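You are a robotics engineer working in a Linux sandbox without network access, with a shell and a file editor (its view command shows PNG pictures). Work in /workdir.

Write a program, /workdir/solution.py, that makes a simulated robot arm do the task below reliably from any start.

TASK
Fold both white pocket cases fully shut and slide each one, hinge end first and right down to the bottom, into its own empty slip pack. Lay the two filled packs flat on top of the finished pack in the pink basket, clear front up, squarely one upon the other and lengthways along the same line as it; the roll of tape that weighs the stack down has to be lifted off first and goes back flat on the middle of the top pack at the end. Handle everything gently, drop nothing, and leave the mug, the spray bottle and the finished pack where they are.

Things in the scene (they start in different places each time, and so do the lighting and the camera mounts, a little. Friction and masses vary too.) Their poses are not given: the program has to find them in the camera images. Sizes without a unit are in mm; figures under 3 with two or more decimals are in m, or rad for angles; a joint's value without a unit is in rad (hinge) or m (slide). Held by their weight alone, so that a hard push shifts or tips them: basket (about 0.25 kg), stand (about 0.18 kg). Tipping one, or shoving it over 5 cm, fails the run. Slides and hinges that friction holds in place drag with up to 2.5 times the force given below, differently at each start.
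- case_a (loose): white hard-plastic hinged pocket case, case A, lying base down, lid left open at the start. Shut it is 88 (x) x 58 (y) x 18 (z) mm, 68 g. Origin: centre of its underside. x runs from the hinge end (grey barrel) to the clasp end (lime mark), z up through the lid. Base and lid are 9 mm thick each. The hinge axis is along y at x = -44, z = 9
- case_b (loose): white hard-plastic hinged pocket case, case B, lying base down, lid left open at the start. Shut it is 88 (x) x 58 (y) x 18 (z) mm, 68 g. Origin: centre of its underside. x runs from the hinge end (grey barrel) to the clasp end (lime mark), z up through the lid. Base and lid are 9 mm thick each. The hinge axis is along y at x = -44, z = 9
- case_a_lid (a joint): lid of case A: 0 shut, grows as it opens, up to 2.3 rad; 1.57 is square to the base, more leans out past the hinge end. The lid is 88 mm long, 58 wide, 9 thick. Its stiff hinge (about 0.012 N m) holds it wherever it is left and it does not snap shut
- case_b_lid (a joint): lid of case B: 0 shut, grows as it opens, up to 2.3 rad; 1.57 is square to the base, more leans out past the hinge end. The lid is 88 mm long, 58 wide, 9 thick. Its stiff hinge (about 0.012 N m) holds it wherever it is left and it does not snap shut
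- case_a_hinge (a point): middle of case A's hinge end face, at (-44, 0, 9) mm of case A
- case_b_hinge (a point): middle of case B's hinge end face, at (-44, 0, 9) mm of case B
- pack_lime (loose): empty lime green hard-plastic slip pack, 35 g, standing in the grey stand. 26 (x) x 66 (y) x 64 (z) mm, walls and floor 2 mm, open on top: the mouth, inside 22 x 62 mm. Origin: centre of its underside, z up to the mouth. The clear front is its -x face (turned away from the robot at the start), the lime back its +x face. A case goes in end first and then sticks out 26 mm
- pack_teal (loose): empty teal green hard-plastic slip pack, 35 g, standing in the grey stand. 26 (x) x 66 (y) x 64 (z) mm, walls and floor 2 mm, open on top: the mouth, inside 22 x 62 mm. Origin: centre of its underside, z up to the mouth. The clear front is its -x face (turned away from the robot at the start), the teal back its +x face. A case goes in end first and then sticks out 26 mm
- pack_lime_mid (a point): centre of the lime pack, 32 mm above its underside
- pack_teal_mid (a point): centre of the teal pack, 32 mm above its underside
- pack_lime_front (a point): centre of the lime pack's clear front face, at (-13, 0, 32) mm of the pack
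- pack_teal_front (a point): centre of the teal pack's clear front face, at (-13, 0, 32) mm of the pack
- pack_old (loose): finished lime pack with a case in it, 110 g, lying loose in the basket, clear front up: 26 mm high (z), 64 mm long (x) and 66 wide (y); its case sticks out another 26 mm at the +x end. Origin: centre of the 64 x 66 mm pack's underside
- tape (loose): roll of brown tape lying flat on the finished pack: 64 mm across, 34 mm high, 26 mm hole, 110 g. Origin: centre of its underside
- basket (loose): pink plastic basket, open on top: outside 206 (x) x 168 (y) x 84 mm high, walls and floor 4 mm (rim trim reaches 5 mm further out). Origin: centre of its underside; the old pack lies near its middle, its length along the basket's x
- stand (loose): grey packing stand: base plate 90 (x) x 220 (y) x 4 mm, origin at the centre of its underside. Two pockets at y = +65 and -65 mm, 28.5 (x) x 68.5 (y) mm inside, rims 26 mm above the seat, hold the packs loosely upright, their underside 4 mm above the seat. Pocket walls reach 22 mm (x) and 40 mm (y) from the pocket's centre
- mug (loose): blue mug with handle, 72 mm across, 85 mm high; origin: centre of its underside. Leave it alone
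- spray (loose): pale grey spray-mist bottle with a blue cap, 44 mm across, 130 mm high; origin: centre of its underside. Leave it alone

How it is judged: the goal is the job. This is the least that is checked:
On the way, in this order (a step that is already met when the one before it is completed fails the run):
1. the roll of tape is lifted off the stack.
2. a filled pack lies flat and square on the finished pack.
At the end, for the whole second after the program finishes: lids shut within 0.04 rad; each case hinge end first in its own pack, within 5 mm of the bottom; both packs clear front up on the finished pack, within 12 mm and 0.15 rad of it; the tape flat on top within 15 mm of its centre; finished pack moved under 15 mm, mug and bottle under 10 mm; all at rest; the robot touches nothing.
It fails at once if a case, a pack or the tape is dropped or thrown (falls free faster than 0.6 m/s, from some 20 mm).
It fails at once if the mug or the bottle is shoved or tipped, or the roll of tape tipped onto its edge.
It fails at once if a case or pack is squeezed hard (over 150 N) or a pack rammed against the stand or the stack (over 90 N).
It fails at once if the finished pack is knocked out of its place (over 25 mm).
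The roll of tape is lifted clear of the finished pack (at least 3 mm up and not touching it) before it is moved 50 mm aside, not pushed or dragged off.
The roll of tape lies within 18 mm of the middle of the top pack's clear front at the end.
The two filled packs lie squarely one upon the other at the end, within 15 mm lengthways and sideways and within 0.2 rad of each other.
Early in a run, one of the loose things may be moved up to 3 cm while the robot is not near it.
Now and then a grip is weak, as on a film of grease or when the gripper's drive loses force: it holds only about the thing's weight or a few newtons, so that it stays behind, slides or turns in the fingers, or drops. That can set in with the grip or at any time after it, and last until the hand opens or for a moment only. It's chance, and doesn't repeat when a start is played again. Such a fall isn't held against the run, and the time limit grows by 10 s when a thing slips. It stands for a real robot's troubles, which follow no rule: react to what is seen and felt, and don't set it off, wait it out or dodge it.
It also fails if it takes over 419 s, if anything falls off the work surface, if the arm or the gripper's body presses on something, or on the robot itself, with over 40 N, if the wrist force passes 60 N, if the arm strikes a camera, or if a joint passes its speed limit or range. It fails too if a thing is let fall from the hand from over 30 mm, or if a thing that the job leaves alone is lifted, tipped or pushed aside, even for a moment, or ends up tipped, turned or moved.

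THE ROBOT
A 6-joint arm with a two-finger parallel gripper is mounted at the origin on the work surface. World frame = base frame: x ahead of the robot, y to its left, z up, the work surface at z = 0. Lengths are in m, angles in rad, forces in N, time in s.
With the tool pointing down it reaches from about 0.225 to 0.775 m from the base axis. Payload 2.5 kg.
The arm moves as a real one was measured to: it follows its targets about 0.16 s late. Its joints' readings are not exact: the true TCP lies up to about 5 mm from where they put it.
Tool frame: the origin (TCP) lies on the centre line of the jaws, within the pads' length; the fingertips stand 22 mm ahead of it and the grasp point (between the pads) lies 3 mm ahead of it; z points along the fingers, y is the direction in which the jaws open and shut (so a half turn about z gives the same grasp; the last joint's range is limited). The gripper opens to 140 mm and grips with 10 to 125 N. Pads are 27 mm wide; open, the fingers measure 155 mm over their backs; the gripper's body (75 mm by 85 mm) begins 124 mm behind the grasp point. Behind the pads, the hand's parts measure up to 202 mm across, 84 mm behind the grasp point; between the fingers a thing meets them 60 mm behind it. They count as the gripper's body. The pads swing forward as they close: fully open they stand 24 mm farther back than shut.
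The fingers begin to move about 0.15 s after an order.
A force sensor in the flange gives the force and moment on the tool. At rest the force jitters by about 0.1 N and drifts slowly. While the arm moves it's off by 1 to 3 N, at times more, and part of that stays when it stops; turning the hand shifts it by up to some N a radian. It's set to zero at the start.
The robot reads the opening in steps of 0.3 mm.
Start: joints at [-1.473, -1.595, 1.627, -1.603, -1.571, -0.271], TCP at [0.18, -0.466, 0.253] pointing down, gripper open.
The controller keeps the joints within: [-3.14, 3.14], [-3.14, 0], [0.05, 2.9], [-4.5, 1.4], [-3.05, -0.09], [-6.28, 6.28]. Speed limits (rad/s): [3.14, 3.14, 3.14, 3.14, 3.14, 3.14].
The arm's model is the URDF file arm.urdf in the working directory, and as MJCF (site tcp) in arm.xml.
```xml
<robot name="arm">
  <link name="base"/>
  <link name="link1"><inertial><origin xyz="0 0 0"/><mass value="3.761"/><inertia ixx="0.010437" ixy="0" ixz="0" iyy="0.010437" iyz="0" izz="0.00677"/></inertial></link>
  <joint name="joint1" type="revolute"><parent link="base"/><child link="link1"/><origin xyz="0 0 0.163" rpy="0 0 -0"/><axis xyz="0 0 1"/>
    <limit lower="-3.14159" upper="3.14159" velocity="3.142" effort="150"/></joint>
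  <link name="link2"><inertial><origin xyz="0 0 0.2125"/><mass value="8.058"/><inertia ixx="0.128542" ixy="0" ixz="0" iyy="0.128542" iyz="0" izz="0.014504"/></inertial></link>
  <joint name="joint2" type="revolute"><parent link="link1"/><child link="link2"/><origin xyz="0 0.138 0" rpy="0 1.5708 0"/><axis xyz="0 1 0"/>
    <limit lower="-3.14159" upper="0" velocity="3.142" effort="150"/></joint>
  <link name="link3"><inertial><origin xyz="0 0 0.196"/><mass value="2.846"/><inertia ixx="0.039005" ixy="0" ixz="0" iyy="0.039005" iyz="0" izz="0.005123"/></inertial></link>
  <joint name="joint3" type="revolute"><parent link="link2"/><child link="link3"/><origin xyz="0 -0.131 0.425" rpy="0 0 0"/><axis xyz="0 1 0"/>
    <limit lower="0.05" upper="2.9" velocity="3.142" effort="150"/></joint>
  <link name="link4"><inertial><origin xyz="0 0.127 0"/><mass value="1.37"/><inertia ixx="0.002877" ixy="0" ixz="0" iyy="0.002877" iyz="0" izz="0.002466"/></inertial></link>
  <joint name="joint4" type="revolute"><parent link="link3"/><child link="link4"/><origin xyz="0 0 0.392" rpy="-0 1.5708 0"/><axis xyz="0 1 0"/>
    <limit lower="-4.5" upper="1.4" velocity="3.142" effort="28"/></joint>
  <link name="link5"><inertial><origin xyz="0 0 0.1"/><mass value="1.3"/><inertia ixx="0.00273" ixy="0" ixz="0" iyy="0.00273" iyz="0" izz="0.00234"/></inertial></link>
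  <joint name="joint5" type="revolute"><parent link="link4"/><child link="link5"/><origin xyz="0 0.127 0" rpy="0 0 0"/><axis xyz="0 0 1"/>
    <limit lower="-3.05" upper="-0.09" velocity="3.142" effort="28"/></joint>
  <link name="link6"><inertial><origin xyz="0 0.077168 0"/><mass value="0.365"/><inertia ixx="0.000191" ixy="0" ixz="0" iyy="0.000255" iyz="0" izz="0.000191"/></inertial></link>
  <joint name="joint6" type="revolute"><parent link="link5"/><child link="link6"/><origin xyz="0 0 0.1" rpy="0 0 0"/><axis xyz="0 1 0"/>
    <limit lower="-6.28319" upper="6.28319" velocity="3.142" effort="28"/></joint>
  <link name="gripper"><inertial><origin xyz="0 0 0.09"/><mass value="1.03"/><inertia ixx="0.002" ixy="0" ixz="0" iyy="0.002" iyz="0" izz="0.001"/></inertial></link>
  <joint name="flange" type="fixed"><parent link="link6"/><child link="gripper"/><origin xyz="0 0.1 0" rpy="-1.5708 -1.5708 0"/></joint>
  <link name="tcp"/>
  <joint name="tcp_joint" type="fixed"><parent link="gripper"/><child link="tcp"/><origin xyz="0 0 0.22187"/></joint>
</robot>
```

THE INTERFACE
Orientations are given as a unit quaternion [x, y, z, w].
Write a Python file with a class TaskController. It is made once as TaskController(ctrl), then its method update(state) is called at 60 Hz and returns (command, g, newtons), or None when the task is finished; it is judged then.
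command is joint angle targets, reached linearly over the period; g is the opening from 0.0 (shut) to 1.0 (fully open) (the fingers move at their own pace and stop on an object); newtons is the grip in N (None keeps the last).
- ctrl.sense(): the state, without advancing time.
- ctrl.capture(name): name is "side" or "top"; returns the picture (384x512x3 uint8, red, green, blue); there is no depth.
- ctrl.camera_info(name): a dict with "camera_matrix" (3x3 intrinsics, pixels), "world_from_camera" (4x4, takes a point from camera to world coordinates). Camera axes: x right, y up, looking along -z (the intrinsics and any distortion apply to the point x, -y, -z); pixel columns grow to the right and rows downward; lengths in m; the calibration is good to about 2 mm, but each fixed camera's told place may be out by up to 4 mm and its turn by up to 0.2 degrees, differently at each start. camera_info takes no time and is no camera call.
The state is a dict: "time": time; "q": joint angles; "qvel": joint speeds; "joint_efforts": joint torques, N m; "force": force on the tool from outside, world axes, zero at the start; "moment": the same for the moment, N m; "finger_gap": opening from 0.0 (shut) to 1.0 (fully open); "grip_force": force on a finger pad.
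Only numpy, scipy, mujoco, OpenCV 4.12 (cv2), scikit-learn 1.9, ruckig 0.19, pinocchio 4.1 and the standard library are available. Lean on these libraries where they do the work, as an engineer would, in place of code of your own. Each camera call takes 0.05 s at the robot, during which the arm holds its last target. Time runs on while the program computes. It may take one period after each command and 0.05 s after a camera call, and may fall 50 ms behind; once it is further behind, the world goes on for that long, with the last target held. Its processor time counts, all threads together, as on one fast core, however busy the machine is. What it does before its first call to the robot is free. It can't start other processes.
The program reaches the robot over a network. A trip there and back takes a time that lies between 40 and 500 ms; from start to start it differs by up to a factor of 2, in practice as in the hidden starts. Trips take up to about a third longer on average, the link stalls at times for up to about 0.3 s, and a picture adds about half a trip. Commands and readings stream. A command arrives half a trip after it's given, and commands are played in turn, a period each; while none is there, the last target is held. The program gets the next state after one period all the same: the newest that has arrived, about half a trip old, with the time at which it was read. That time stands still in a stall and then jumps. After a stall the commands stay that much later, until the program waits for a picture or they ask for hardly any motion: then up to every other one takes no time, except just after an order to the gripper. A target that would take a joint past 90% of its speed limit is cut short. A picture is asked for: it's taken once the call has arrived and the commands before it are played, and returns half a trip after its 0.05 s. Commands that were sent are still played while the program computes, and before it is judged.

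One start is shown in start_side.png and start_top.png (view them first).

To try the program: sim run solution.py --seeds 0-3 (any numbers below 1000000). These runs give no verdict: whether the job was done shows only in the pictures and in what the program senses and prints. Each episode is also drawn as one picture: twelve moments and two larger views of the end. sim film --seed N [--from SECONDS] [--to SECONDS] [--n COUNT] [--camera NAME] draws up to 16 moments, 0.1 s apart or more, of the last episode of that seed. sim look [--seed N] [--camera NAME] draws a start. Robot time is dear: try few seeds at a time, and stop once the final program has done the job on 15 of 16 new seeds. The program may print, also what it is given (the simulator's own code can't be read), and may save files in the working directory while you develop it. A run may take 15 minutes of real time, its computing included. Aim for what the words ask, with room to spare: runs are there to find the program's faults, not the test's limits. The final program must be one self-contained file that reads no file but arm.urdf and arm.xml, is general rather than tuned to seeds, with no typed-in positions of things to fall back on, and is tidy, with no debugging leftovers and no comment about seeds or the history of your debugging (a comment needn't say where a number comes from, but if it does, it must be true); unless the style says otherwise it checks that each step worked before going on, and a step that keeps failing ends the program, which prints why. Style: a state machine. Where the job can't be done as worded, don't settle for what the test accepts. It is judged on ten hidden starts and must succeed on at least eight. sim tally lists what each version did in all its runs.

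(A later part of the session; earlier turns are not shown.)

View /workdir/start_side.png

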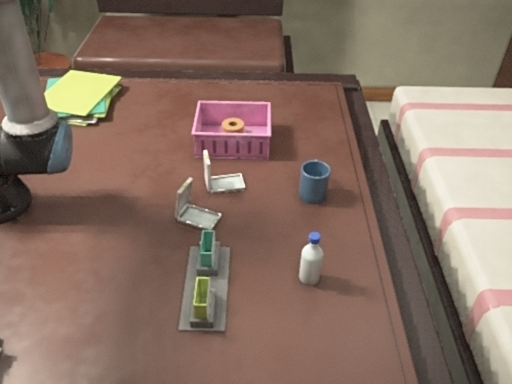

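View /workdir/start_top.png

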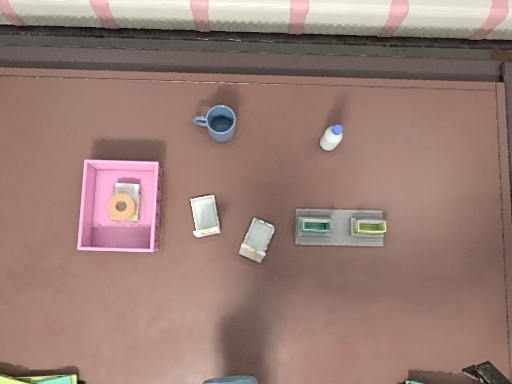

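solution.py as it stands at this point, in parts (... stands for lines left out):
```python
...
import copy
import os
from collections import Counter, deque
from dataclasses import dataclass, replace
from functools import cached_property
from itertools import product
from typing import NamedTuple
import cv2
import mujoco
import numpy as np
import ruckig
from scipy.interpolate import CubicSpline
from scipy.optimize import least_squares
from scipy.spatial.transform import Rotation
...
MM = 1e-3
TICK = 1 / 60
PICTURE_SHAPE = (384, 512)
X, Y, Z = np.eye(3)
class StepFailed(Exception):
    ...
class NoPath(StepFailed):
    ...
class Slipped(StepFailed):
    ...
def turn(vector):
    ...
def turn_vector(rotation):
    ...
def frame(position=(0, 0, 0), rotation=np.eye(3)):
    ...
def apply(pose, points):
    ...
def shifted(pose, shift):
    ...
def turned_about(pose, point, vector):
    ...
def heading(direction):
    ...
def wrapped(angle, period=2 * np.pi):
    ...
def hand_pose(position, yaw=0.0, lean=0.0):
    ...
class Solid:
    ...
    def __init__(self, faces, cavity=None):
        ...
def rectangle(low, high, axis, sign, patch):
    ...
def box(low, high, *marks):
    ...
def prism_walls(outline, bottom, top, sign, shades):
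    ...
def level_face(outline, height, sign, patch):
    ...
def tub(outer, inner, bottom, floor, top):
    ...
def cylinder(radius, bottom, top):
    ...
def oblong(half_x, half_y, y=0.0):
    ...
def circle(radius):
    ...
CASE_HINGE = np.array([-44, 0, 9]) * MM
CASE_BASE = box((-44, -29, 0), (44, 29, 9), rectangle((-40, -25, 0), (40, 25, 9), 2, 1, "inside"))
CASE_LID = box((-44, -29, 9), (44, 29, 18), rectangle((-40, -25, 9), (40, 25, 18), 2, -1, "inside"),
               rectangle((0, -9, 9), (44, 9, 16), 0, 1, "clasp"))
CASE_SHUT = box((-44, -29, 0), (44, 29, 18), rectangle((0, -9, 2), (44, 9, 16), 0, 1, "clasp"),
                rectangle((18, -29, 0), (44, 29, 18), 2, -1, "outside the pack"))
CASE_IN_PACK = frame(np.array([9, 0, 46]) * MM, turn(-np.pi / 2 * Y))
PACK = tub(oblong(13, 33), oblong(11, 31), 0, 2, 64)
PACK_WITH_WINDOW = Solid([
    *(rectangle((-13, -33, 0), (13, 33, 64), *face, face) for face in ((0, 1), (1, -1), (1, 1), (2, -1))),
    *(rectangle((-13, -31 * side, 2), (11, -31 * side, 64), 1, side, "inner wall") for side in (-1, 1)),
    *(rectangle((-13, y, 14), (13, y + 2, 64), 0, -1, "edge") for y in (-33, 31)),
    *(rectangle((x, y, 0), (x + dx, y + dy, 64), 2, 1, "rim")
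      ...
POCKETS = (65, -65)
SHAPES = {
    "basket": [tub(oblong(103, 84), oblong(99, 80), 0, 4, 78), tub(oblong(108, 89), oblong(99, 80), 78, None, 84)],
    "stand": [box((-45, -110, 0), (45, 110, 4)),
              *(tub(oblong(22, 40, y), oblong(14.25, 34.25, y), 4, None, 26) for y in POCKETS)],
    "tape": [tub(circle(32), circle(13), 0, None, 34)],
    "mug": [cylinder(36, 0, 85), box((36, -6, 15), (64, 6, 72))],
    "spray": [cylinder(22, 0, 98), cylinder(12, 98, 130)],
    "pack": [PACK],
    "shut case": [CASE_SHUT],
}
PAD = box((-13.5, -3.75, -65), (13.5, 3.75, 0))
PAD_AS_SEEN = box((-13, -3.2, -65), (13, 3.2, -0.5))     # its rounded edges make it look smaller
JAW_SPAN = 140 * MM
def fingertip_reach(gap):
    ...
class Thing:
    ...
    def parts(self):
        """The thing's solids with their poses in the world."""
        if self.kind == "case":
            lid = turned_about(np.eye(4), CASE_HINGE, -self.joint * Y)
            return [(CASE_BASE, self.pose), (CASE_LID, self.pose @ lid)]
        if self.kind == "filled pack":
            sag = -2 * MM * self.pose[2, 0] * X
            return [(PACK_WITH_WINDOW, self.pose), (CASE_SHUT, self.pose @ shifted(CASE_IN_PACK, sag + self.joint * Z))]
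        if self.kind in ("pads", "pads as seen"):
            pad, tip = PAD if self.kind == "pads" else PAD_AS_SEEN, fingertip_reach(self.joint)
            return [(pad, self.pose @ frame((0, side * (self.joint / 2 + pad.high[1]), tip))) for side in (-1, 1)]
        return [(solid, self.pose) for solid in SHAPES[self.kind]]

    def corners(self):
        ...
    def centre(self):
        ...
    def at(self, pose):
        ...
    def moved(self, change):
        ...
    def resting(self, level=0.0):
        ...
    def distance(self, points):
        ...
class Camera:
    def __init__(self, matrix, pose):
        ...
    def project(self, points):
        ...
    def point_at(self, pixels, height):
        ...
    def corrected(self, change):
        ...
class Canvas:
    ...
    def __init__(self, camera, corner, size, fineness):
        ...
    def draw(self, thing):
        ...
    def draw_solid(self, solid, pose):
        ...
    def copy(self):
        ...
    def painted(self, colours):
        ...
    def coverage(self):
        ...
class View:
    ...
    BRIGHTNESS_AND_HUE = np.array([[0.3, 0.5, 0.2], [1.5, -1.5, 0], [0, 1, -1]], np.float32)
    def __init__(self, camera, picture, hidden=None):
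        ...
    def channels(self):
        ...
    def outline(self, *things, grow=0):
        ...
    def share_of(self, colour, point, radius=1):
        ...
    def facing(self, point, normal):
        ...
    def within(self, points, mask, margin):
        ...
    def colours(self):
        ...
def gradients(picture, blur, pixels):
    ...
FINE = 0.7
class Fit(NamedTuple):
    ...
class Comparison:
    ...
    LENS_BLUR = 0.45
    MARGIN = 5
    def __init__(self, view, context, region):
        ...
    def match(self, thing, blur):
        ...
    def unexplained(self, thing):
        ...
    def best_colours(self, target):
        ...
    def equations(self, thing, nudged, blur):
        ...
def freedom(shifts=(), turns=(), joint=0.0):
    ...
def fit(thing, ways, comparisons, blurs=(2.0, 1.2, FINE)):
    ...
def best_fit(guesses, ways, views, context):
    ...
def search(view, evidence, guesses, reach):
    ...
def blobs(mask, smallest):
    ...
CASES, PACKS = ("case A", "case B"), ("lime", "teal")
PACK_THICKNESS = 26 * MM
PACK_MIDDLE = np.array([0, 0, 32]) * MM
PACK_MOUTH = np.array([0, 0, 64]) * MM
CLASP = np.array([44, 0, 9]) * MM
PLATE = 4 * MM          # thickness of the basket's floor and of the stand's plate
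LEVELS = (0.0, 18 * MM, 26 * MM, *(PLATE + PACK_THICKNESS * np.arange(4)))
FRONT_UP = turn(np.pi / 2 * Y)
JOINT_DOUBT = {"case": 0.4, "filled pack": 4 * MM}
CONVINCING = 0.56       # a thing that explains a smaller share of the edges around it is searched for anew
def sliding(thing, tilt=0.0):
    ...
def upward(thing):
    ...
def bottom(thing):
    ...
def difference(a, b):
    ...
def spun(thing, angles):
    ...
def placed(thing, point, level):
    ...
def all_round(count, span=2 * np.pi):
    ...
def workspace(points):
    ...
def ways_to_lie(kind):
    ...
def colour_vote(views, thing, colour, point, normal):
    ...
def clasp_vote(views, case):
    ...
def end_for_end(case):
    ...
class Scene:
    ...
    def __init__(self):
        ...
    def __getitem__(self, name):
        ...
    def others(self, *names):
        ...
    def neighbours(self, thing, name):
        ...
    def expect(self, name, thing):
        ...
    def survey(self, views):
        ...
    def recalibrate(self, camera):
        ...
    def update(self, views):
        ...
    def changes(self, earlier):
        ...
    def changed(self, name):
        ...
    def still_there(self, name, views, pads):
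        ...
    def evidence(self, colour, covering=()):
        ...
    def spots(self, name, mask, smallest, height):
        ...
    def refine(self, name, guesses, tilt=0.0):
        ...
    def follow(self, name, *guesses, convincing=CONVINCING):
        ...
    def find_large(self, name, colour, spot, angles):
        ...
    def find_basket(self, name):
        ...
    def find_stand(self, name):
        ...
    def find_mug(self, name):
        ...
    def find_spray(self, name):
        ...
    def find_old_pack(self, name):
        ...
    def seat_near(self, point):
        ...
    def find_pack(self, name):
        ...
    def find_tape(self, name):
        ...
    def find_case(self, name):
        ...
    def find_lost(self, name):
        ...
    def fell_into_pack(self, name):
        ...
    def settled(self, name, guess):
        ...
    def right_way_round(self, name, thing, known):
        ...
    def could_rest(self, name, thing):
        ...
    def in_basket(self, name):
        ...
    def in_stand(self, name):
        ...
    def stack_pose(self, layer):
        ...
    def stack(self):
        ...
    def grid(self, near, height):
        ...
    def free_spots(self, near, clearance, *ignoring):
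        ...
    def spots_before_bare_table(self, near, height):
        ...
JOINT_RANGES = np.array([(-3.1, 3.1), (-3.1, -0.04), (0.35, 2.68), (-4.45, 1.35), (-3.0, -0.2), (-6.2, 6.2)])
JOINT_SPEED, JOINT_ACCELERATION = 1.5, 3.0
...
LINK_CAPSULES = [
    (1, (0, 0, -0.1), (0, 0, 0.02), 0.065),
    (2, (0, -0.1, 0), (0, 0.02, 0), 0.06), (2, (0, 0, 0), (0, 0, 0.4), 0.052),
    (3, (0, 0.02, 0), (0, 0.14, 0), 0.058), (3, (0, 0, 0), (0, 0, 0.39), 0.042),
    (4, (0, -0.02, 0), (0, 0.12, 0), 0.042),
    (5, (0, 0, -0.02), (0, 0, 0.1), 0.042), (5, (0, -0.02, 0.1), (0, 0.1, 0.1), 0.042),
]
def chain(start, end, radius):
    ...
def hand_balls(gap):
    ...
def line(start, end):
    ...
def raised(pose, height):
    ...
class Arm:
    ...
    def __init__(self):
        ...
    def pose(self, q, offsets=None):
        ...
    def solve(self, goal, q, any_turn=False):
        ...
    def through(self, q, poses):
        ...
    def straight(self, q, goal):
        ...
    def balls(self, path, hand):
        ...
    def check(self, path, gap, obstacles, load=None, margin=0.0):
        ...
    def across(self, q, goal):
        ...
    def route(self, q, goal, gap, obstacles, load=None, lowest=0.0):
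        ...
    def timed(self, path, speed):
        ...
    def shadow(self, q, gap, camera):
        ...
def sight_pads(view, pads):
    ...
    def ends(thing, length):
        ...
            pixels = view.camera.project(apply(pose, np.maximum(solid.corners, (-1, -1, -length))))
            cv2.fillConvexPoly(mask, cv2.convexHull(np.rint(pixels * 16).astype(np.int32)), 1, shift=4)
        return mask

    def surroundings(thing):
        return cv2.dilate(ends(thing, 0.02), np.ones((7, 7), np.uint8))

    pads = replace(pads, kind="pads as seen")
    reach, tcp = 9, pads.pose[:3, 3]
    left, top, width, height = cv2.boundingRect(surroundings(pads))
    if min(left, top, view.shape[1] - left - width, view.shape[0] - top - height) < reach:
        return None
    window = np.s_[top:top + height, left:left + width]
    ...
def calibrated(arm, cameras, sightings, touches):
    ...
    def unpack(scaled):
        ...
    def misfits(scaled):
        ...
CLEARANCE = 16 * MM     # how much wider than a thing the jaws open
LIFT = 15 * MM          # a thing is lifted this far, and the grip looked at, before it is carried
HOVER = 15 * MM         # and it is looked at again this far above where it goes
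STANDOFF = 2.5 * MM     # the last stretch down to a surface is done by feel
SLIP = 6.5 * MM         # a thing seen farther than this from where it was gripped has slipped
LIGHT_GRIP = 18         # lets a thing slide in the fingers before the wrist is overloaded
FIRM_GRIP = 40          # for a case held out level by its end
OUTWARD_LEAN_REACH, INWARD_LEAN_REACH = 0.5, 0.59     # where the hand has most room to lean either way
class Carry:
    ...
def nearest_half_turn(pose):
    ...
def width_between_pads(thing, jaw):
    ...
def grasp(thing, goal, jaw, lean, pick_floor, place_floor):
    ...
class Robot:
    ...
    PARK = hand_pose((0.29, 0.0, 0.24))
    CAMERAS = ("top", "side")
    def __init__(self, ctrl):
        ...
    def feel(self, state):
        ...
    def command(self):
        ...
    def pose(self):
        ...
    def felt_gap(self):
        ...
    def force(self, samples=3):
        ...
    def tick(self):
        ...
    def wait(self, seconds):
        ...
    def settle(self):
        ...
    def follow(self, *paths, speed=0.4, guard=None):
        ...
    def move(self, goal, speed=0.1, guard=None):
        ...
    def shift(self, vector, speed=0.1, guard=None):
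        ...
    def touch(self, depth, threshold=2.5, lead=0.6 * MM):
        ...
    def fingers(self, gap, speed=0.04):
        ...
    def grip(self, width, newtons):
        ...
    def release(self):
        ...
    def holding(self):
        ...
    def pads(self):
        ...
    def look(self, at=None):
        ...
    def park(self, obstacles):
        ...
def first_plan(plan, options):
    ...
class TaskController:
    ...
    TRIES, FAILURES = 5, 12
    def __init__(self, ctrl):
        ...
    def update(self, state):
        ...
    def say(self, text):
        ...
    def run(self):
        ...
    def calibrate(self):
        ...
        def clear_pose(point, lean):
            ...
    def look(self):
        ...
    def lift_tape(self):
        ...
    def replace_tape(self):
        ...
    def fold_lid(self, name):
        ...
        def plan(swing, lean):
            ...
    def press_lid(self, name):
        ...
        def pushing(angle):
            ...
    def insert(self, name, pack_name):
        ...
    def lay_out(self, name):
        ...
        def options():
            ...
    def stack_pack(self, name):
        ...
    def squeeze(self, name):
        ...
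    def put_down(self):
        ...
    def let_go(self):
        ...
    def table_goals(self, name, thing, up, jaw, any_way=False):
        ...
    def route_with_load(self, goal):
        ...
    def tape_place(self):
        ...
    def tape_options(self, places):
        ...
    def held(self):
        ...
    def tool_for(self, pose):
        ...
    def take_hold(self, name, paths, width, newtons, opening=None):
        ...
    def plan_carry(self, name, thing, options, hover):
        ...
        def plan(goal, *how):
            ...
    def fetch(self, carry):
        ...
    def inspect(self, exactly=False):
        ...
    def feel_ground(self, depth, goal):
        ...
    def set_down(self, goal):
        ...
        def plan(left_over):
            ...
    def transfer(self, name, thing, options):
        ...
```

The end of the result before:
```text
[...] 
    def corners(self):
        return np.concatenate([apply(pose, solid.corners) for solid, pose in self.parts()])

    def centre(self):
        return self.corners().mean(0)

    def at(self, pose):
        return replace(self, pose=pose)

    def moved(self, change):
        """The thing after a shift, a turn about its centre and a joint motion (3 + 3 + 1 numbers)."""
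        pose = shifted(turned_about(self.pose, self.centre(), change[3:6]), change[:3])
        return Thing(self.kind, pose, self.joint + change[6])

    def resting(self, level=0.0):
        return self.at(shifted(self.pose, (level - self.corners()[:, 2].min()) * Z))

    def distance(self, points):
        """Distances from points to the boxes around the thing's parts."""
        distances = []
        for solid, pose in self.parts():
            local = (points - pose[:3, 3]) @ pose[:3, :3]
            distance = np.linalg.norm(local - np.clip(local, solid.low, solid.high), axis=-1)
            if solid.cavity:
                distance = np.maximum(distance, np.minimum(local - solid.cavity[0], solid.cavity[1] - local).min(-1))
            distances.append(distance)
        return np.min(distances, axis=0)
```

```bash
cd /workdir && sed -n 340,428p src/e_ctrl.py
```

```bash
cd /workdir && cat dev/t_sight.py dev/rl.py dev/hook.py; ls data | sed 's/_.*//' | sort | uniq -c; OMP_NUM_THREADS=1 python dev/t_sight.py 004355; nproc
```

```text
            pack = next(name for name in PACKS if scene[name].kind == "pack")
            return (self.insert, cases[0], pack) if upward(scene[pack])[2] > 0.97 else (self.lay_out, pack)
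        name = min((name for name in PACKS if name not in stack), key=lambda name: (
            -bottom(scene[name]) * scene.in_basket(name), scene.in_stand(name), -scene[name].centre()[1]))
        pack = scene[name]
        pack_in_the_way = any(scene.in_basket(other) for other in PACKS if other not in (name, *stack))
        if upward(pack)[0] > -0.8 or pack_in_the_way:
            return self.lay_out, name
        if pack.joint > 3.5 * MM:
            return (self.lay_out if scene.in_basket(name) else self.squeeze), name
        return self.stack_pack, name

    def lift_tape(self):
        scene = self.scene
        spots = [spot for spot in scene.free_spots(scene["basket"].centre(), 0.075, "tape")
                 if all(scene[name].distance(spot) > 0.14 for name in CASES if name in scene.things)]
        yield from self.transfer("tape", scene["tape"], self.tape_options(spots[:6]))
        return (self.look,)

    def replace_tape(self):
        yield from self.transfer("tape", self.scene["tape"], self.tape_options([self.tape_place()]))
        return (self.look,)

    def fold_lid(self, name):
        """Holds the lid by its sides and swings it about the hinge, so that the light case cannot skid."""
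        robot, scene, arm = self.robot, self.scene, self.arm
        case = scene[name]
        hinge, along, axis = apply(case.pose, CASE_HINGE), case.pose[:3, 0], case.pose[:3, 1]
        lid, width = case.parts()[1][1], 58 * MM

        def plan(swing, lean):
            pick = nearest_half_turn(hand_pose(apply(lid, (0.033, 0, 0.0135)), heading(along), lean))
            paths = arm.route(robot.q, pick, width + CLEARANCE, scene.others(), lowest=0.15)
            arc = arm.through(paths[-1][-1], [shifted(turned_about(pick, hinge, s * swing * axis), s * 1.5 * MM * Z)
                                              for s in np.linspace(0, 1, 13)[1:]])
            arm.check(arc, width + CLEARANCE, scene.others(name))
            return paths, arc, arm.straight(arc[-1], shifted(arm.pose(arc[-1]), 0.05 * Z)), swing

        swings = [case.joint - rest for rest in (0.7, 0.85, 1.0, 1.2, 1.4) if case.joint - rest > 0.1]
        paths, arc, away, swing = first_plan(plan, [(swing, bias - swing / 2) for swing in swings
                                                    for bias in (0.05, 0.2, 0.35, -0.1, -0.3)])
        yield from self.take_hold(name, paths, width, 12)
        yield from robot.follow(arc, speed=0.07, guard=15)
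        scene.expect(name, replace(case, joint=case.joint - swing))
        yield from robot.release()
        yield from robot.follow(away, speed=0.2)
        views = yield from robot.look(scene[name])
        seen = best_fit([scene[name]], sliding(case), views, [*scene.neighbours(case, name), robot.pads()])
        if seen.share < 0.45 or seen.thing.joint > 1.0:
            return (self.look,)
        scene.expect(name, seen.thing)
        return self.press_lid, name

    def press_lid(self, name):
        """Pushes the lid shut with the fingertips and feels that it is down."""
        robot, scene = self.robot, self.scene
        case = scene[name]
        along = case.pose[:3, 0]

        def pushing(angle):
            contact = apply(replace(case, joint=angle).parts()[1][1], (0.032, 0, 0.018))
            return nearest_half_turn(hand_pose(contact - PAD.high[0] * along + fingertip_reach(0.0) * Z, heading(along)))

        start, *arc = (pushing(angle) for angle in np.linspace(case.joint + 0.2, 0.04, 12))
        paths = self.arm.route(robot.q, start, 0.0, scene.others(), lowest=0.13)
        arc = self.arm.through(paths[-1][-1], arc)
        self.arm.check(arc, 0.0, scene.others(name))
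        robot.gap = 0.0
        yield from robot.follow(*paths, speed=0.3)
        yield from robot.follow(arc, speed=0.05, guard=10)
        touched = yield from robot.touch(7 * MM)
        proud = robot.pose()[2, 3] - fingertip_reach(0.0) - CASE_SHUT.high[2] - case.pose[2, 3]
        scene.expect(name, replace(case, joint=0.0))
        if not touched or proud > 2 * MM:
            raise StepFailed("the lid did not come down on the base")
        self.say(f"  lid down, {proud / MM:+.1f} mm from the expected height")
        self.felt_shut.add(name)
        return (self.look,)

    def insert(self, name, pack_name):
        """Picks a case up by its clasp end, turns it upright and slides it into a pack."""
        robot, scene = self.robot, self.scene
        case, pack = Thing("shut case", scene[name].pose), scene[pack_name]
        mouth, down = apply(pack.pose, PACK_MOUTH)[2], -pack.pose[:3, 2]
        goals = [end.pose @ CASE_IN_PACK for end in (pack, end_for_end(pack))]
        goals.sort(key=lambda goal: goal[:3, 2] @ goal[:3, 3])
        options = [(goal, case.pose[:3, 1], lean, bottom(case) + 2 * MM, mouth + 2.5 * MM)
                   for goal in goals for lean in (0.72, 0.62, 0.8, 0.52)]
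        depth, hover = 62 * MM, 10 * MM
```

```text
exec(open('/workdir/dev/rl.py').read())
import solution as S
shots,log=load(sys.argv[1]); arm=Arm(); tiles=[]
of=S.fit; om=cv2.minMaxLoc
def f(*a,**k):
    r=of(*a,**k); print('  expl',round(r[1],2),len(a[2][0].pixels),end=''); f.last=r[0]; return r
def m(a):
    r=om(a); print('  score',round(r[1],2),r[3],end=''); return r
S.fit=f; cv2.minMaxLoc=m
for s in shots[1:5]:
    for v in views(s):
        p=Thing('pads',arm.pose(s['q']),s['gap']); f.last=p
        u=sight_pads(v,p); print('',None if u is None else (u-v.camera.project(p.pose[:3,3])).round(2))
        v.picture=v.picture.copy(); v.picture[v.hidden,2]=150
        tiles.append(tile(v,[f.last],p.pose[:3,3],40,5))
sheet(tiles,4)
import sys; sys.path.insert(0,'/workdir')
from solution import *
exec(open('/workdir/dev/common.py').read())
def load(tag):
    shots,log=[],[]
    for fn in sorted(glob.glob('/workdir/data/r%s*.pkl'%tag)):
      with open(fn,'rb') as f:
        while True:
            try: s,l=pickle.load(f)
            except (EOFError,pickle.UnpicklingError): break
            shots+=s; log+=l
    return shots,np.array(log)
def views(s): return [View(Camera(K,T),p,h) for K,T,p,h in s['views']]
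def things(s,k='things'): return {n:Thing(*t) for n,t in s.get(k,{}).items()}
def tile(v,ts,p,r=40,k=4,raw=False):
    a=np.clip(v.camera.project(p).astype(int),r,(512-r,384-r)); b=(a[0]-r,a[1]-r,a[0]+r,a[1]+r)
    return np.ascontiguousarray(overlay(v,[] if raw else ts,b,k))
def sheet(tiles,n,f='z1'):
    tiles=tiles+[tiles[0]*0]*(-len(tiles)%n)
    cv2.imwrite('/workdir/pics/%s.png'%f,np.vstack([np.hstack(tiles[i:i+n]) for i in range(0,len(tiles),n)]))


# ---- development hooks
import pickle, time as _t, traceback
_Base = TaskController
_look = Robot.look
_oexp = Scene.refine
_oup = Scene.update
_shots = []; _log = []; _fits = []
def _lk(self, *a):
    v = yield from _look(self, *a)
    _shots.append(dict(t=self.state['time'], q=self.q.copy(), gap=self.felt_gap(), off=self.arm.offsets.copy(),
                       views=[(x.camera.matrix, x.camera.pose, x.picture, x.hidden) for x in v]))
    return v
Robot.look = _lk
def _bf(self, name, *a, **k):
    r = _oexp(self, name, *a, **k); _fits.append('%s %.2f (%.0f,%.0f,%.0f|%.3f)' % (name, r[2], *r[0].centre() * 1e3, r[0].joint)); return r
Scene.refine = _bf
def _pk(ts): return {n: (t.kind, t.pose, t.joint) for n, t in ts}
def _up(self, views, *a, **k):
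    _shots[-1]['before'] = _pk(self.things.items()); t = _t.process_time(); _fits.clear()
    try: return _oup(self, views, *a, **k)
    finally:
        _shots[-1]['things'] = _pk(self.things.items())
        print('          [%d] %.1fs %s' % (len(_shots) - 1, _t.process_time() - t, '; '.join(f.replace('|0.000','') for f in _fits)))
Scene.update = _up
_obf = best_fit
def best_fit(guesses, ways, views, context):
    r = _obf(guesses, ways, views, context)
    if context and context[-1].kind == 'pads': print('            . %s %.2f v%d %s %.1f' % (r.thing.kind, r.share, len(views), ((r.thing.centre() - guesses[0].centre()) * 1e3).round(1), difference(r.thing, guesses[0]) * 1e3), ('%.0fN %.1f' % (_log[-1][5], _log[-1][4])) if _log else '')
    return r
class TaskController(_Base):
    def __init__(self, ctrl):
        super().__init__(ctrl)
        self.tag = '%06d' % (abs(ctrl.camera_info('top')['world_from_camera'][1, 3]) * 1e6); print('tag', self.tag); self.n = 0
        import glob
        for f in glob.glob('/workdir/data/r%s*' % self.tag): os.remove(f)
    def dump(self):
        with open('/workdir/data/r%s_%03d.pkl' % (self.tag, self.n), 'wb') as f: pickle.dump((_shots[self.n:], _log), f)
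        self.n = len(_shots); _log.clear()
    def inspect(self, *a, **k):
        name, load = self.carry.name, self.held()
        try: return (yield from super().inspect(*a, **k))
        finally:
            _shots[-1]['before'] = _pk([*self.scene.things.items(), (name, load)])
            _shots[-1]['things'] = _pk([*self.scene.things.items(), (name, self.held()), ('pads', self.robot.pads())])
            _shots[-1]['held'] = name
    def update(self, st):
        _log.append(np.r_[st['time'], st['force'], st['finger_gap'] * 140, st['grip_force'], self.robot.gap * 1e3, st['q'], self.robot.q])
        try: r = super().update(st)
        except Exception: traceback.print_exc(); print(traceback.format_exc()); r = None
        if r is None or (len(_log) > 200 and len(_shots) > self.n): self.dump()
        return r
      1 p1.pkl
     19 r004355
     46 r004726
      1 r005715.pkl
     46 r006780
     47 r012196
     43 r014085
     44 r015532
     46 r018527
     43 r019716
      1 s0
      1 s1
      1 s10
      1 s11
      1 s2
      1 s3
      1 s4
      1 s5
      1 s6
      1 s7
      1 s8
      1 s9
  score 0.84 (9, 9)  expl 73766.95 237 [-0.53 -0.53]
  score 0.66 (0, 5)  expl 4168.91 226 None
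  score 0.73 (8, 9)  expl 63146.28 207 [-0.4  -0.34]
  score 0.51 (0, 3) None
  score 0.84 (9, 9)  expl 43906.36 288 [-0.23 -0.3 ]
  score 0.56 (0, 6) None
  score 0.22 (18, 4) None
  score 0.57 (10, 0) None
4
```

View /workdir/pics/z1.png

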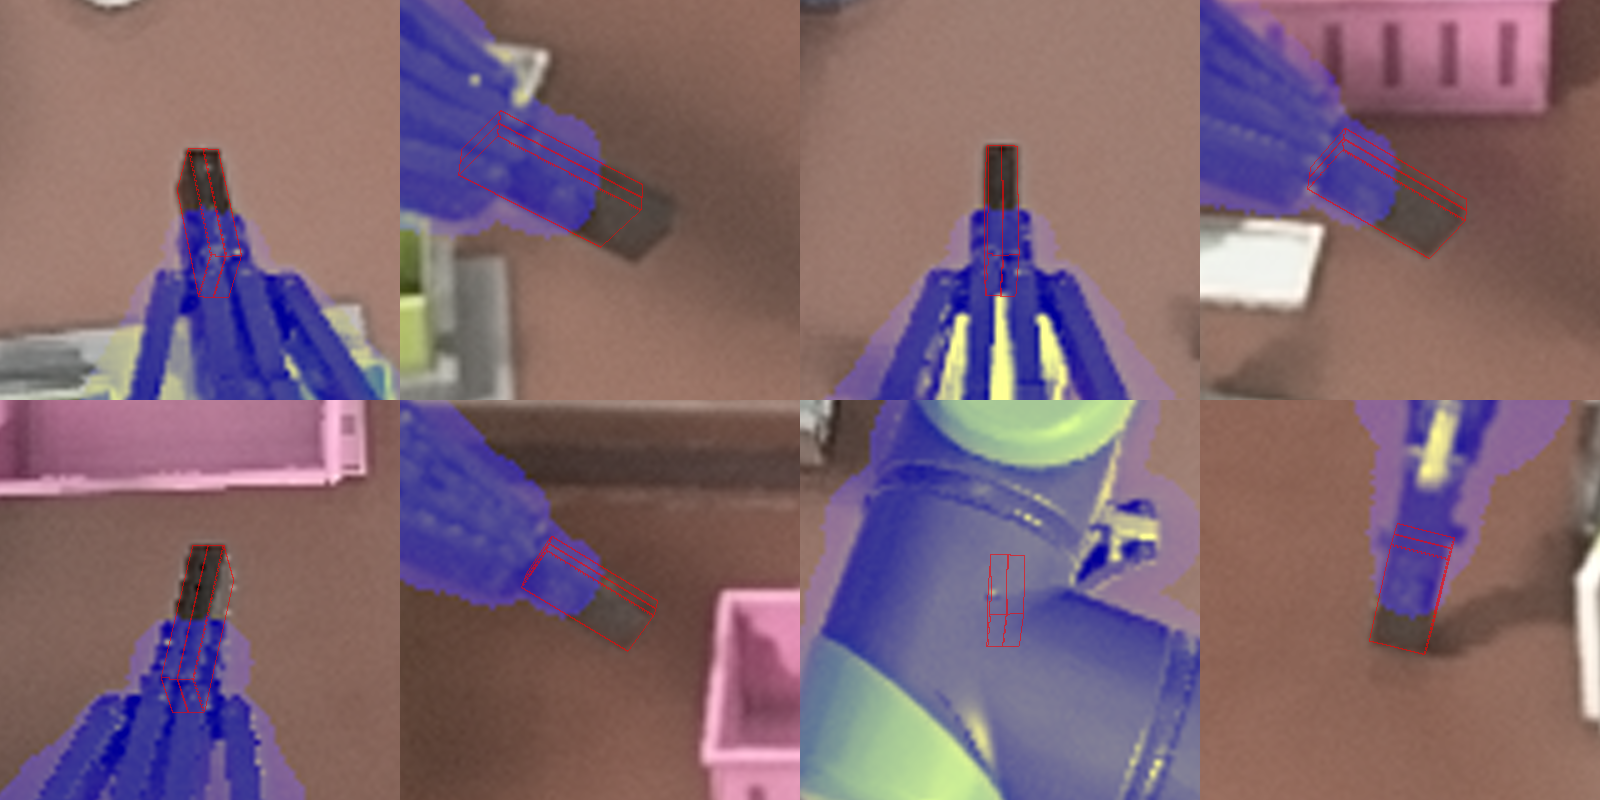

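```bash
cd /workdir && cat > dev/t_sight2.py <<'EOF'
exec(open('/workdir/dev/rl.py').read())
def sp(view, pads):
    def ends(thing, length):
        mask = np.zeros(view.shape, np.uint8)
        for solid, pose in thing.parts():
            pixels = view.camera.project(apply(pose, np.maximum(solid.corners, (-1, -1, -length))))
            cv2.fillConvexPoly(mask, cv2.convexHull(np.rint(pixels * 16).astype(np.int32)), 1, shift=4)
        return mask
    def surroundings(thing):
        return cv2.dilate(ends(thing, 0.02), np.ones((7, 7), np.uint8))
    pads = replace(pads, kind="pads as seen")
    reach, tcp = 9, pads.pose[:3, 3]
    left, top, width, height = cv2.boundingRect(surroundings(pads))
    window = np.s_[top:top + height, left:left + width]
    area = view.picture[top - reach:top + height + reach, left - reach:left + width + reach].astype(np.float32)+1
    red,green,blue=cv2.split(area)
    maps=dict(red=-(red-green)/(red+green), rb=-(red-blue)/(red+blue),dark=-np.log(area.sum(2)), diff=green-red, diff2=blue+green-2*red)
    out=''
    for k,m in maps.items():
        scores = cv2.matchTemplate(m, ends(pads, 0.06)[window].astype(np.float32), cv2.TM_CCOEFF_NORMED, mask=surroundings(pads)[window].astype(np.float32))
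        _, score, _, place = cv2.minMaxLoc(np.nan_to_num(scores, nan=0.0, posinf=0.0))
        p = pads.at(shifted(pads.pose, view.camera.point_at(view.camera.project(tcp) + place - reach, tcp[2]) - tcp))
        comparison = Comparison(view, [], surroundings(p).view(bool))
        if len(comparison.pixels)<100: out+=' | %s hidden'%k; continue
        p, g, share = fit(p, freedom(0.01 * view.camera.pose[:3, :2].T), [comparison], (1.2, FINE))
        out+=' | %s %.2f (%2d,%2d) %.2f %s'%(k,score,place[0]-9,place[1]-9,share,'%5.2f %5.2f'%tuple(view.camera.project(p.pose[:3,3])-view.camera.project(tcp)))
    return out
arm=Arm()
for tag in '004355 004726 006780 012196 014085 015532 018527 019716'.split():
    shots,log=load(tag); print(tag)
    for i in (0,1):
      for s in shots[1:5]:
        v=views(s)[i]
        print(i,sp(v,Thing('pads',arm.pose(s['q']),s['gap'])))
EOF
OMP_NUM_THREADS=1 python dev/t_sight2.py
```

```text
004355
0  | red 0.65 ( 3, 3) 0.89 -0.50 -0.60 | rb 0.62 ( 3, 3) 0.89 -0.50 -0.60 | dark 0.86 (-1, 0) 0.93 -0.49 -0.44 | diff 0.87 ( 0, 0) 0.91 -0.53 -0.53 | diff2 0.87 ( 0, 0) 0.91 -0.53 -0.53
0  | red 0.55 ( 1, 3) 0.91 -0.44 -0.37 | rb 0.48 ( 1, 3) 0.91 -0.44 -0.37 | dark 0.70 ( 0,-5) 0.91 -0.41 -0.37 | diff 0.79 ( 0, 0) 0.91 -0.40 -0.32 | diff2 0.79 ( 0, 0) 0.91 -0.40 -0.32
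0  | red 0.69 ( 1, 2) 0.82 -0.22 -0.36 | rb 0.59 ( 2,-4) 0.81 -0.13 -0.29 | dark 0.69 ( 0, 0) 0.81 -0.23 -0.30 | diff 0.89 ( 0, 0) 0.81 -0.23 -0.30 | diff2 0.89 ( 0, 0) 0.81 -0.23 -0.30
0  | red hidden | rb hidden | dark hidden | diff hidden | diff2 hidden
1  | red 0.79 ( 0,-2) 0.76  0.38  0.56 | rb 0.77 ( 1,-2) 0.76  0.43  0.57 | dark 0.81 ( 1, 0) 0.74  0.43  0.57 | diff 0.88 ( 0,-1) 0.75  0.40  0.56 | diff2 0.88 ( 0,-1) 0.75  0.40  0.56
1  | red 0.84 (-2, 0) 0.76 -0.08  0.59 | rb 0.83 (-2,-1) 0.77 -0.11  0.59 | dark 0.80 ( 0, 0) 0.75 -0.06  0.58 | diff 0.89 ( 0, 0) 0.75 -0.06  0.58 | diff2 0.89 ( 0, 0) 0.75 -0.06  0.58
1  | red 0.87 (-1, 0) 0.57 -0.41  0.83 | rb 0.87 (-1, 0) 0.57 -0.41  0.83 | dark 0.59 (-9,-3) 0.46 -5.96 -2.06 | diff 0.89 (-1, 0) 0.57 -0.41  0.83 | diff2 0.89 (-1, 0) 0.57 -0.41  0.83
1  | red 0.67 (-2, 2) 0.54 -0.34  1.14 | rb 0.64 (-3, 2) 0.58 -0.25  1.12 | dark 0.71 ( 0, 1) 0.49 -0.33  1.13 | diff 0.83 ( 0, 0) 0.50 -0.41  1.13 | diff2 0.82 ( 0, 0) 0.50 -0.41  1.13
004726
0  | red 0.82 ( 0, 1) 0.87  0.12 -0.65 | rb 0.81 (-1, 1) 0.89  0.12 -0.66 | dark 0.75 ( 0,-2) 0.86  0.11 -0.68 | diff 0.88 ( 0, 0) 0.87  0.11 -0.70 | diff2 0.88 ( 0, 0) 0.87  0.11 -0.70
0  | red 0.77 (-1, 2) 0.80 -0.22 -0.32 | rb 0.76 (-1, 2) 0.80 -0.22 -0.32 | dark 0.58 ( 0,-6) 0.79 -0.23 -0.51 | diff 0.78 (-1, 0) 0.79 -0.23 -0.28 | diff2 0.78 (-1, 0) 0.79 -0.23 -0.28
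0  | red 0.84 (-1, 1) 0.87 -0.20  0.27 | rb 0.82 (-2, 1) 0.86 -0.23  0.35 | dark 0.51 ( 8,-6) 0.18  7.58 -6.46 | diff 0.87 (-1, 1) 0.87 -0.20  0.27 | diff2 0.87 (-1, 1) 0.87 -0.20  0.27
0  | red hidden | rb hidden | dark hidden | diff hidden | diff2 hidden
1  | red 0.57 (-9,-9) 0.93 -4.29 -3.61 | rb 0.51 ( 0,-7) 0.93  1.11 -0.64 | dark 0.70 ( 0, 0) 0.95  1.08 -0.82 | diff 0.90 ( 1,-1) 0.95  1.08 -0.79 | diff2 0.90 ( 1,-1) 0.95  1.08 -0.79
1  | red 0.55 (-5,-9) 0.05 -3.15 -7.61 | rb 0.52 (-5,-9) 0.05 -3.15 -7.61 | dark 0.70 (-1, 1) 0.96  0.39 -0.40 | diff 0.89 ( 0,-1) 0.96  0.48 -0.36 | diff2 0.89 ( 0,-1) 0.96  0.48 -0.36
1  | red 0.61 ( 0,-4) 0.08  0.96 -3.10 | rb 0.58 (-1,-5) 0.09  0.98 -3.10 | dark 0.69 (-2, 3) 0.93  0.07  0.58 | diff 0.89 ( 0, 0) 0.94  0.17  0.77 | diff2 0.89 ( 0, 0) 0.94  0.17  0.77
1  | red 0.37 ( 0, 9) 0.17  1.05 12.61 | rb 0.34 (-9,-9) 0.40 -7.69 -5.58 | dark 0.75 ( 2,-5) 0.36  1.60 -3.93 | diff hidden | diff2 0.74 ( 1, 0) 0.23  1.52 -3.67
006780
0  | red 0.75 (-2, 4) 0.94 -1.43  0.44 | rb 0.75 (-2, 4) 0.94 -1.43  0.44 | dark 0.86 (-1, 1) 0.93 -1.43  0.42 | diff 0.87 (-1, 2) 0.93 -1.43  0.52 | diff2 0.87 (-1, 2) 0.93 -1.43  0.52
0  | red 0.73 (-2, 3) 0.92 -1.25  0.61 | rb 0.67 (-3, 2) 0.92 -1.21  0.64 | dark 0.65 (-1,-4) 0.92 -1.27  0.64 | diff 0.82 (-1, 1) 0.92 -1.25  0.56 | diff2 0.81 (-1, 1) 0.92 -1.25  0.56
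0  | red 0.67 (-4, 4) 0.96 -1.04  0.57 | rb 0.63 (-5, 4) 0.95 -1.04  0.55 | dark 0.89 (-1, 1) 0.95 -1.05  0.61 | diff 0.86 (-2, 1) 0.96 -1.04  0.59 | diff2 0.86 (-2, 1) 0.96 -1.04  0.59
0  | red 0.63 (-3,-3) 0.48 -0.61  0.18 | rb 0.61 (-3,-3) 0.48 -0.61  0.18 | dark 0.51 ( 1, 0) 0.49 -0.77  0.63 | diff 0.69 (-1,-3) 0.45 -0.73  0.25 | diff2 0.69 (-1,-3) 0.45 -0.73  0.25
1  | red 0.58 ( 0,-8) 0.54  2.92 -5.65 | rb 0.53 ( 0,-8) 0.54  2.92 -5.65 | dark 0.86 ( 0,-2) 0.97  0.18 -2.02 | diff 0.89 ( 0,-2) 0.97  0.18 -2.02 | diff2 0.89 ( 0,-2) 0.97  0.18 -2.02
1  | red 0.66 (-2,-7) 0.84 -0.44 -1.98 | rb 0.64 (-2,-8) 0.78 -0.44 -2.08 | dark 0.83 (-1,-2) 0.94 -0.48 -1.92 | diff 0.89 (-1,-2) 0.94 -0.48 -1.92 | diff2 0.89 (-1,-2) 0.94 -0.48 -1.92
1  | red 0.53 (-3,-8) 0.96 -1.06 -1.32 | rb 0.44 (-3,-8) 0.96 -1.06 -1.32 | dark 0.82 (-2,-1) 0.98 -1.14 -1.50 | diff 0.88 (-2,-2) 0.98 -1.14 -1.49 | diff2 0.89 (-2,-2) 0.98 -1.14 -1.49
1  | red 0.40 (-7,-9) 0.11 -7.22 -9.87 | rb 0.37 (-7,-9) 0.11 -7.22 -9.87 | dark 0.71 ( 0,-2) 0.25 -1.34 -2.03 | diff 0.65 ( 0,-2) 0.25 -1.34 -2.03 | diff2 0.75 ( 0,-2) 0.25 -1.34 -2.03
012196
0  | red 0.81 (-2,-1) 0.81 -1.13 -2.38 | rb 0.81 (-2, 0) 0.79 -1.14 -2.31 | dark 0.75 (-1,-4) 0.80 -1.15 -2.43 | diff 0.87 (-1,-2) 0.79 -1.14 -2.39 | diff2 0.87 (-1,-2) 0.79 -1.14 -2.39
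0  | red 0.78 (-2, 0) 0.67 -1.20 -2.20 | rb 0.74 (-2, 0) 0.67 -1.20 -2.20 | dark 0.62 (-1,-7) 0.73 -1.27 -2.19 | diff 0.80 (-1,-1) 0.65 -1.12 -2.45 | diff2 0.80 (-1,-1) 0.65 -1.12 -2.45
0  | red 0.72 (-3,-3) 0.85 -1.05 -1.49 | rb 0.70 (-4,-4) 0.80 -1.06 -1.58 | dark 0.75 (-1,-1) 0.87 -1.05 -1.43 | diff 0.86 (-2,-1) 0.87 -1.05 -1.49 | diff2 0.86 (-2,-1) 0.87 -1.05 -1.49
0  | red hidden | rb hidden | dark 0.55 ( 0,-1) 0.64 -1.19 -1.90 | diff 0.75 (-1,-3) 0.72 -1.25 -1.93 | diff2 0.74 (-1,-3) 0.72 -1.25 -1.93
1  | red 0.45 ( 1,-8) 0.80  2.67 -3.24 | rb 0.42 ( 1,-8) 0.80  2.67 -3.24 | dark 0.85 ( 1,-2) 0.97  2.12 -2.17 | diff 0.89 ( 2,-2) 0.97  2.10 -2.18 | diff2 0.89 ( 2,-2) 0.97  2.10 -2.18
1  | red 0.50 ( 0,-8) 0.65  1.28 -2.12 | rb 0.48 ( 0,-8) 0.65  1.28 -2.12 | dark 0.81 ( 1,-2) 0.89  1.43 -1.82 | diff 0.89 ( 1,-2) 0.89  1.43 -1.82 | diff2 0.88 ( 1,-2) 0.89  1.43 -1.82
1  | red 0.55 (-1,-7) 0.05  0.58 -5.16 | rb 0.50 (-1,-7) 0.05  0.58 -5.16 | dark 0.72 (-1, 1) 0.96  0.40 -0.84 | diff 0.89 ( 0,-1) 0.96  0.46 -0.88 | diff2 0.89 ( 0,-1) 0.96  0.46 -0.88
1  | red 0.46 ( 0,-9) 0.89  1.12 -1.78 | rb 0.42 (-6,-9) 0.19 -7.62 -9.45 | dark 0.87 ( 2,-2) 0.96  1.15 -1.92 | diff 0.86 ( 2,-2) 0.96  1.15 -1.92 | diff2 0.87 ( 2,-2) 0.96  1.15 -1.92
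014085
0  | red 0.83 ( 0, 2) 0.76 -0.63 -0.05 | rb 0.83 ( 0, 2) 0.76 -0.63 -0.05 | dark 0.67 (-1, 1) 0.75 -0.62 -0.12 | diff 0.88 ( 0, 1) 0.75 -0.63 -0.13 | diff2 0.88 ( 0, 1) 0.75 -0.63 -0.13
0  | red 0.77 (-1, 2) 0.82 -0.19  0.66 | rb 0.77 (-1, 2) 0.82 -0.19  0.66 | dark 0.67 ( 0,-4) 0.85 -0.35  0.70 | diff 0.76 ( 0, 1) 0.84 -0.16  0.55 | diff2 0.76 ( 0, 1) 0.84 -0.16  0.55
0  | red 0.84 (-1, 1) 0.82  0.17  1.34 | rb 0.83 (-1, 1) 0.82  0.17  1.34 | dark 0.45 ( 6, 5) 0.46  6.75  2.81 | diff 0.87 (-1, 2) 0.83  0.18  1.38 | diff2 0.87 (-1, 2) 0.83  0.18  1.38
0  | red 0.40 (-2,-3) 0.89 -0.61  0.86 | rb 0.42 (-2,-3) 0.89 -0.61  0.86 | dark 0.62 ( 0, 6) 0.79 -0.49  0.73 | diff 0.74 (-1, 1) 0.83 -0.57  0.80 | diff2 0.74 (-1, 1) 0.83 -0.57  0.80
1  | red 0.62 (-1,-7) 0.93 -0.85 -1.77 | rb 0.59 (-1,-7) 0.93 -0.85 -1.77 | dark 0.64 (-2,-1) 0.93 -0.89 -1.83 | diff 0.89 (-1,-2) 0.93 -0.90 -1.88 | diff2 0.89 (-1,-2) 0.93 -0.90 -1.88
1  | red 0.73 (-3,-5) 0.94 -1.41 -1.33 | rb 0.71 (-3,-5) 0.94 -1.41 -1.33 | dark 0.71 (-4, 1) 0.95 -1.42 -1.30 | diff 0.90 (-2,-2) 0.94 -1.38 -1.31 | diff2 0.90 (-2,-2) 0.94 -1.38 -1.31
1  | red 0.64 (-2,-5) 0.91 -1.94 -0.65 | rb 0.59 (-2,-5) 0.91 -1.94 -0.65 | dark 0.69 (-4, 1) 0.91 -2.09 -0.72 | diff 0.89 (-2,-1) 0.92 -2.05 -0.63 | diff2 0.89 (-2,-1) 0.92 -2.05 -0.63
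1  | red 0.81 (-1,-5) 0.88 -1.83 -1.17 | rb 0.80 (-1,-5) 0.88 -1.83 -1.17 | dark 0.70 (-1,-1) 0.83 -1.75 -1.44 | diff 0.86 (-1,-2) 0.85 -1.68 -1.44 | diff2 0.86 (-1,-2) 0.85 -1.68 -1.44
015532
0  | red 0.71 (-3, 1) 0.85 -1.65 -1.90 | rb 0.69 (-3, 1) 0.85 -1.65 -1.90 | dark 0.84 (-2,-1) 0.83 -1.67 -1.76 | diff 0.86 (-1,-1) 0.82 -1.66 -1.85 | diff2 0.86 (-1,-1) 0.82 -1.66 -1.85
0  | red 0.75 (-3, 1) 0.78 -1.74 -1.49 | rb 0.72 (-3, 1) 0.78 -1.74 -1.49 | dark 0.68 (-1,-1) 0.76 -1.71 -1.55 | diff 0.82 (-2, 0) 0.76 -1.73 -1.58 | diff2 0.82 (-2, 0) 0.76 -1.73 -1.58
0  | red 0.67 (-5,-4) 0.67 -1.56 -1.27 | rb 0.55 (-5, 2) 0.91 -1.55 -1.28 | dark 0.84 (-2, 0) 0.93 -1.54 -1.25 | diff 0.86 (-2, 0) 0.93 -1.54 -1.25 | diff2 0.86 (-2, 0) 0.93 -1.54 -1.25
0  | red hidden | rb hidden | dark hidden | diff hidden | diff2 hidden
1  | red 0.46 ( 2,-9) 0.63  3.02 -4.94 | rb 0.44 ( 1,-9) 0.65  2.87 -5.15 | dark 0.84 ( 0,-1) 0.98  0.32 -1.34 | diff 0.69 (-1,-2) 0.97  0.33 -1.29 | diff2 0.74 (-1,-2) 0.97  0.33 -1.29
1  | red 0.63 (-1,-6) 0.89 -0.16 -1.27 | rb 0.62 (-1,-7) 0.83 -0.24 -1.56 | dark 0.81 (-1,-1) 0.93 -0.26 -1.31 | diff 0.89 (-1,-2) 0.92 -0.25 -1.27 | diff2 0.89 (-1,-2) 0.92 -0.25 -1.27
1  | red 0.51 ( 1,-9) 0.22  3.77 -10.63 | rb 0.47 ( 1,-9) 0.22  3.77 -10.63 | dark 0.81 (-2,-1) 0.98 -0.72 -1.27 | diff 0.89 (-2,-2) 0.98 -0.75 -1.30 | diff2 0.89 (-1,-1) 0.98 -0.67 -1.28
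1  | red 0.35 (-9,-9) 0.42 -9.44 -6.00 | rb 0.37 (-9,-9) 0.42 -9.44 -6.00 | dark 0.84 ( 0,-2) 0.92 -0.43 -1.25 | diff 0.85 ( 0,-1) 0.90 -0.41 -1.28 | diff2 0.86 ( 0,-1) 0.90 -0.41 -1.28
018527
0  | red hidden | rb hidden | dark 0.91 (-1, 2) 0.94 -0.97  1.75 | diff 0.84 (-1, 2) 0.94 -0.97  1.75 | diff2 0.84 (-1, 2) 0.94 -0.97  1.75
0  | red 0.67 (-1, 5) 0.92 -0.91  1.45 | rb 0.56 (-1, 5) 0.92 -0.91  1.45 | dark 0.70 (-1,-3) 0.91 -0.92  1.51 | diff 0.78 (-1, 2) 0.93 -0.84  1.52 | diff2 0.78 (-1, 2) 0.93 -0.84  1.52
0  | red 0.77 (-1, 2) 0.71 -0.88  1.36 | rb 0.73 (-1,-1) 0.69 -0.85  1.33 | dark 0.71 (-1, 2) 0.71 -0.88  1.36 | diff 0.86 (-1, 2) 0.71 -0.88  1.36 | diff2 0.86 (-1, 2) 0.71 -0.88  1.36
0  | red 0.66 ( 0, 2) 0.86 -1.13  1.30 | rb 0.64 ( 0, 2) 0.86 -1.13  1.30 | dark 0.67 (-1, 4) 0.85 -1.25  1.35 | diff 0.75 (-1, 1) 0.85 -1.09  1.23 | diff2 0.75 (-1, 1) 0.85 -1.09  1.23
1  | red 0.67 (-1,-6) 0.94 -0.36 -0.95 | rb 0.66 (-1,-6) 0.94 -0.36 -0.95 | dark 0.88 (-1,-1) 0.95 -0.41 -0.99 | diff 0.89 (-1,-2) 0.95 -0.39 -0.96 | diff2 0.89 (-1,-1) 0.95 -0.41 -0.99
1  | red 0.74 (-3,-4) 0.88 -1.03 -0.88 | rb 0.77 (-2,-4) 0.89 -0.95 -0.82 | dark 0.81 (-1,-1) 0.89 -0.94 -0.80 | diff 0.89 (-2,-1) 0.89 -0.98 -0.81 | diff2 0.89 (-2,-1) 0.89 -0.98 -0.81
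1  | red 0.74 (-2,-4) 0.92 -1.59 -0.65 | rb 0.72 (-2,-5) 0.92 -1.55 -0.61 | dark 0.84 (-2,-1) 0.91 -1.58 -0.67 | diff 0.88 (-2,-1) 0.91 -1.58 -0.67 | diff2 0.88 (-2,-1) 0.91 -1.58 -0.67
1  | red 0.77 (-2,-4) 0.91 -1.52 -0.97 | rb 0.76 (-2,-4) 0.91 -1.52 -0.97 | dark 0.73 ( 1, 0) 0.89 -1.45 -0.98 | diff 0.86 (-1,-2) 0.90 -1.46 -0.88 | diff2 0.85 (-1,-1) 0.90 -1.44 -0.94
019716
0  | red 0.70 ( 2, 8) 0.89 -0.45  0.72 | rb 0.66 ( 2, 2) 0.93 -0.77 -0.40 | dark 0.90 (-1, 0) 0.92 -0.78 -0.38 | diff 0.86 ( 0, 0) 0.92 -0.79 -0.33 | diff2 0.86 ( 0, 0) 0.92 -0.79 -0.33
0  | red 0.77 (-2, 3) 0.91 -0.91  0.46 | rb 0.72 (-2, 3) 0.91 -0.91  0.46 | dark 0.76 ( 0, 1) 0.90 -0.90  0.53 | diff 0.81 (-1, 2) 0.90 -0.91  0.51 | diff2 0.81 (-1, 1) 0.90 -0.91  0.48
0  | red 0.73 (-1, 5) 0.85 -0.17  1.67 | rb 0.69 (-1, 5) 0.85 -0.17  1.67 | dark 0.89 ( 0, 2) 0.84 -0.20  1.68 | diff 0.87 ( 0, 2) 0.84 -0.20  1.68 | diff2 0.87 ( 0, 2) 0.84 -0.20  1.68
0  | red 0.64 (-1,-2) 0.84 -0.63  0.75 | rb 0.61 (-1,-2) 0.84 -0.63  0.75 | dark 0.68 (-1, 2) 0.82 -0.61  0.74 | diff 0.70 (-1, 0) 0.83 -0.59  0.75 | diff2 0.69 (-1, 0) 0.83 -0.59  0.75
1  | red 0.69 ( 1,-7) 0.94  1.51 -2.41 | rb 0.66 ( 1,-7) 0.94  1.51 -2.41 | dark 0.85 ( 1,-2) 0.94  1.43 -2.45 | diff 0.90 ( 1,-3) 0.94  1.48 -2.40 | diff2 0.90 ( 1,-3) 0.94  1.48 -2.40
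1  | red 0.71 (-1,-6) 0.92  0.93 -1.76 | rb 0.69 (-1,-7) 0.91  0.98 -1.76 | dark 0.82 ( 0,-2) 0.93  0.86 -1.84 | diff 0.88 ( 0,-2) 0.93  0.86 -1.84 | diff2 0.88 ( 0,-2) 0.93  0.86 -1.84
1  | red 0.78 ( 0,-4) 0.92  0.43 -0.78 | rb 0.76 ( 0,-4) 0.92  0.43 -0.78 | dark 0.83 ( 0,-1) 0.92  0.38 -0.84 | diff 0.89 ( 0,-1) 0.92  0.38 -0.84 | diff2 0.89 ( 0,-1) 0.92  0.38 -0.84
1  | red 0.47 ( 9, 8) 0.31  8.50  3.82 | rb 0.43 ( 9, 8) 0.31  8.50  3.82 | dark 0.76 ( 2,-1) 0.90  0.58 -1.75 | diff 0.83 ( 1,-2) 0.90  0.53 -1.79 | diff2 0.84 ( 1,-2) 0.90  0.53 -1.79
```

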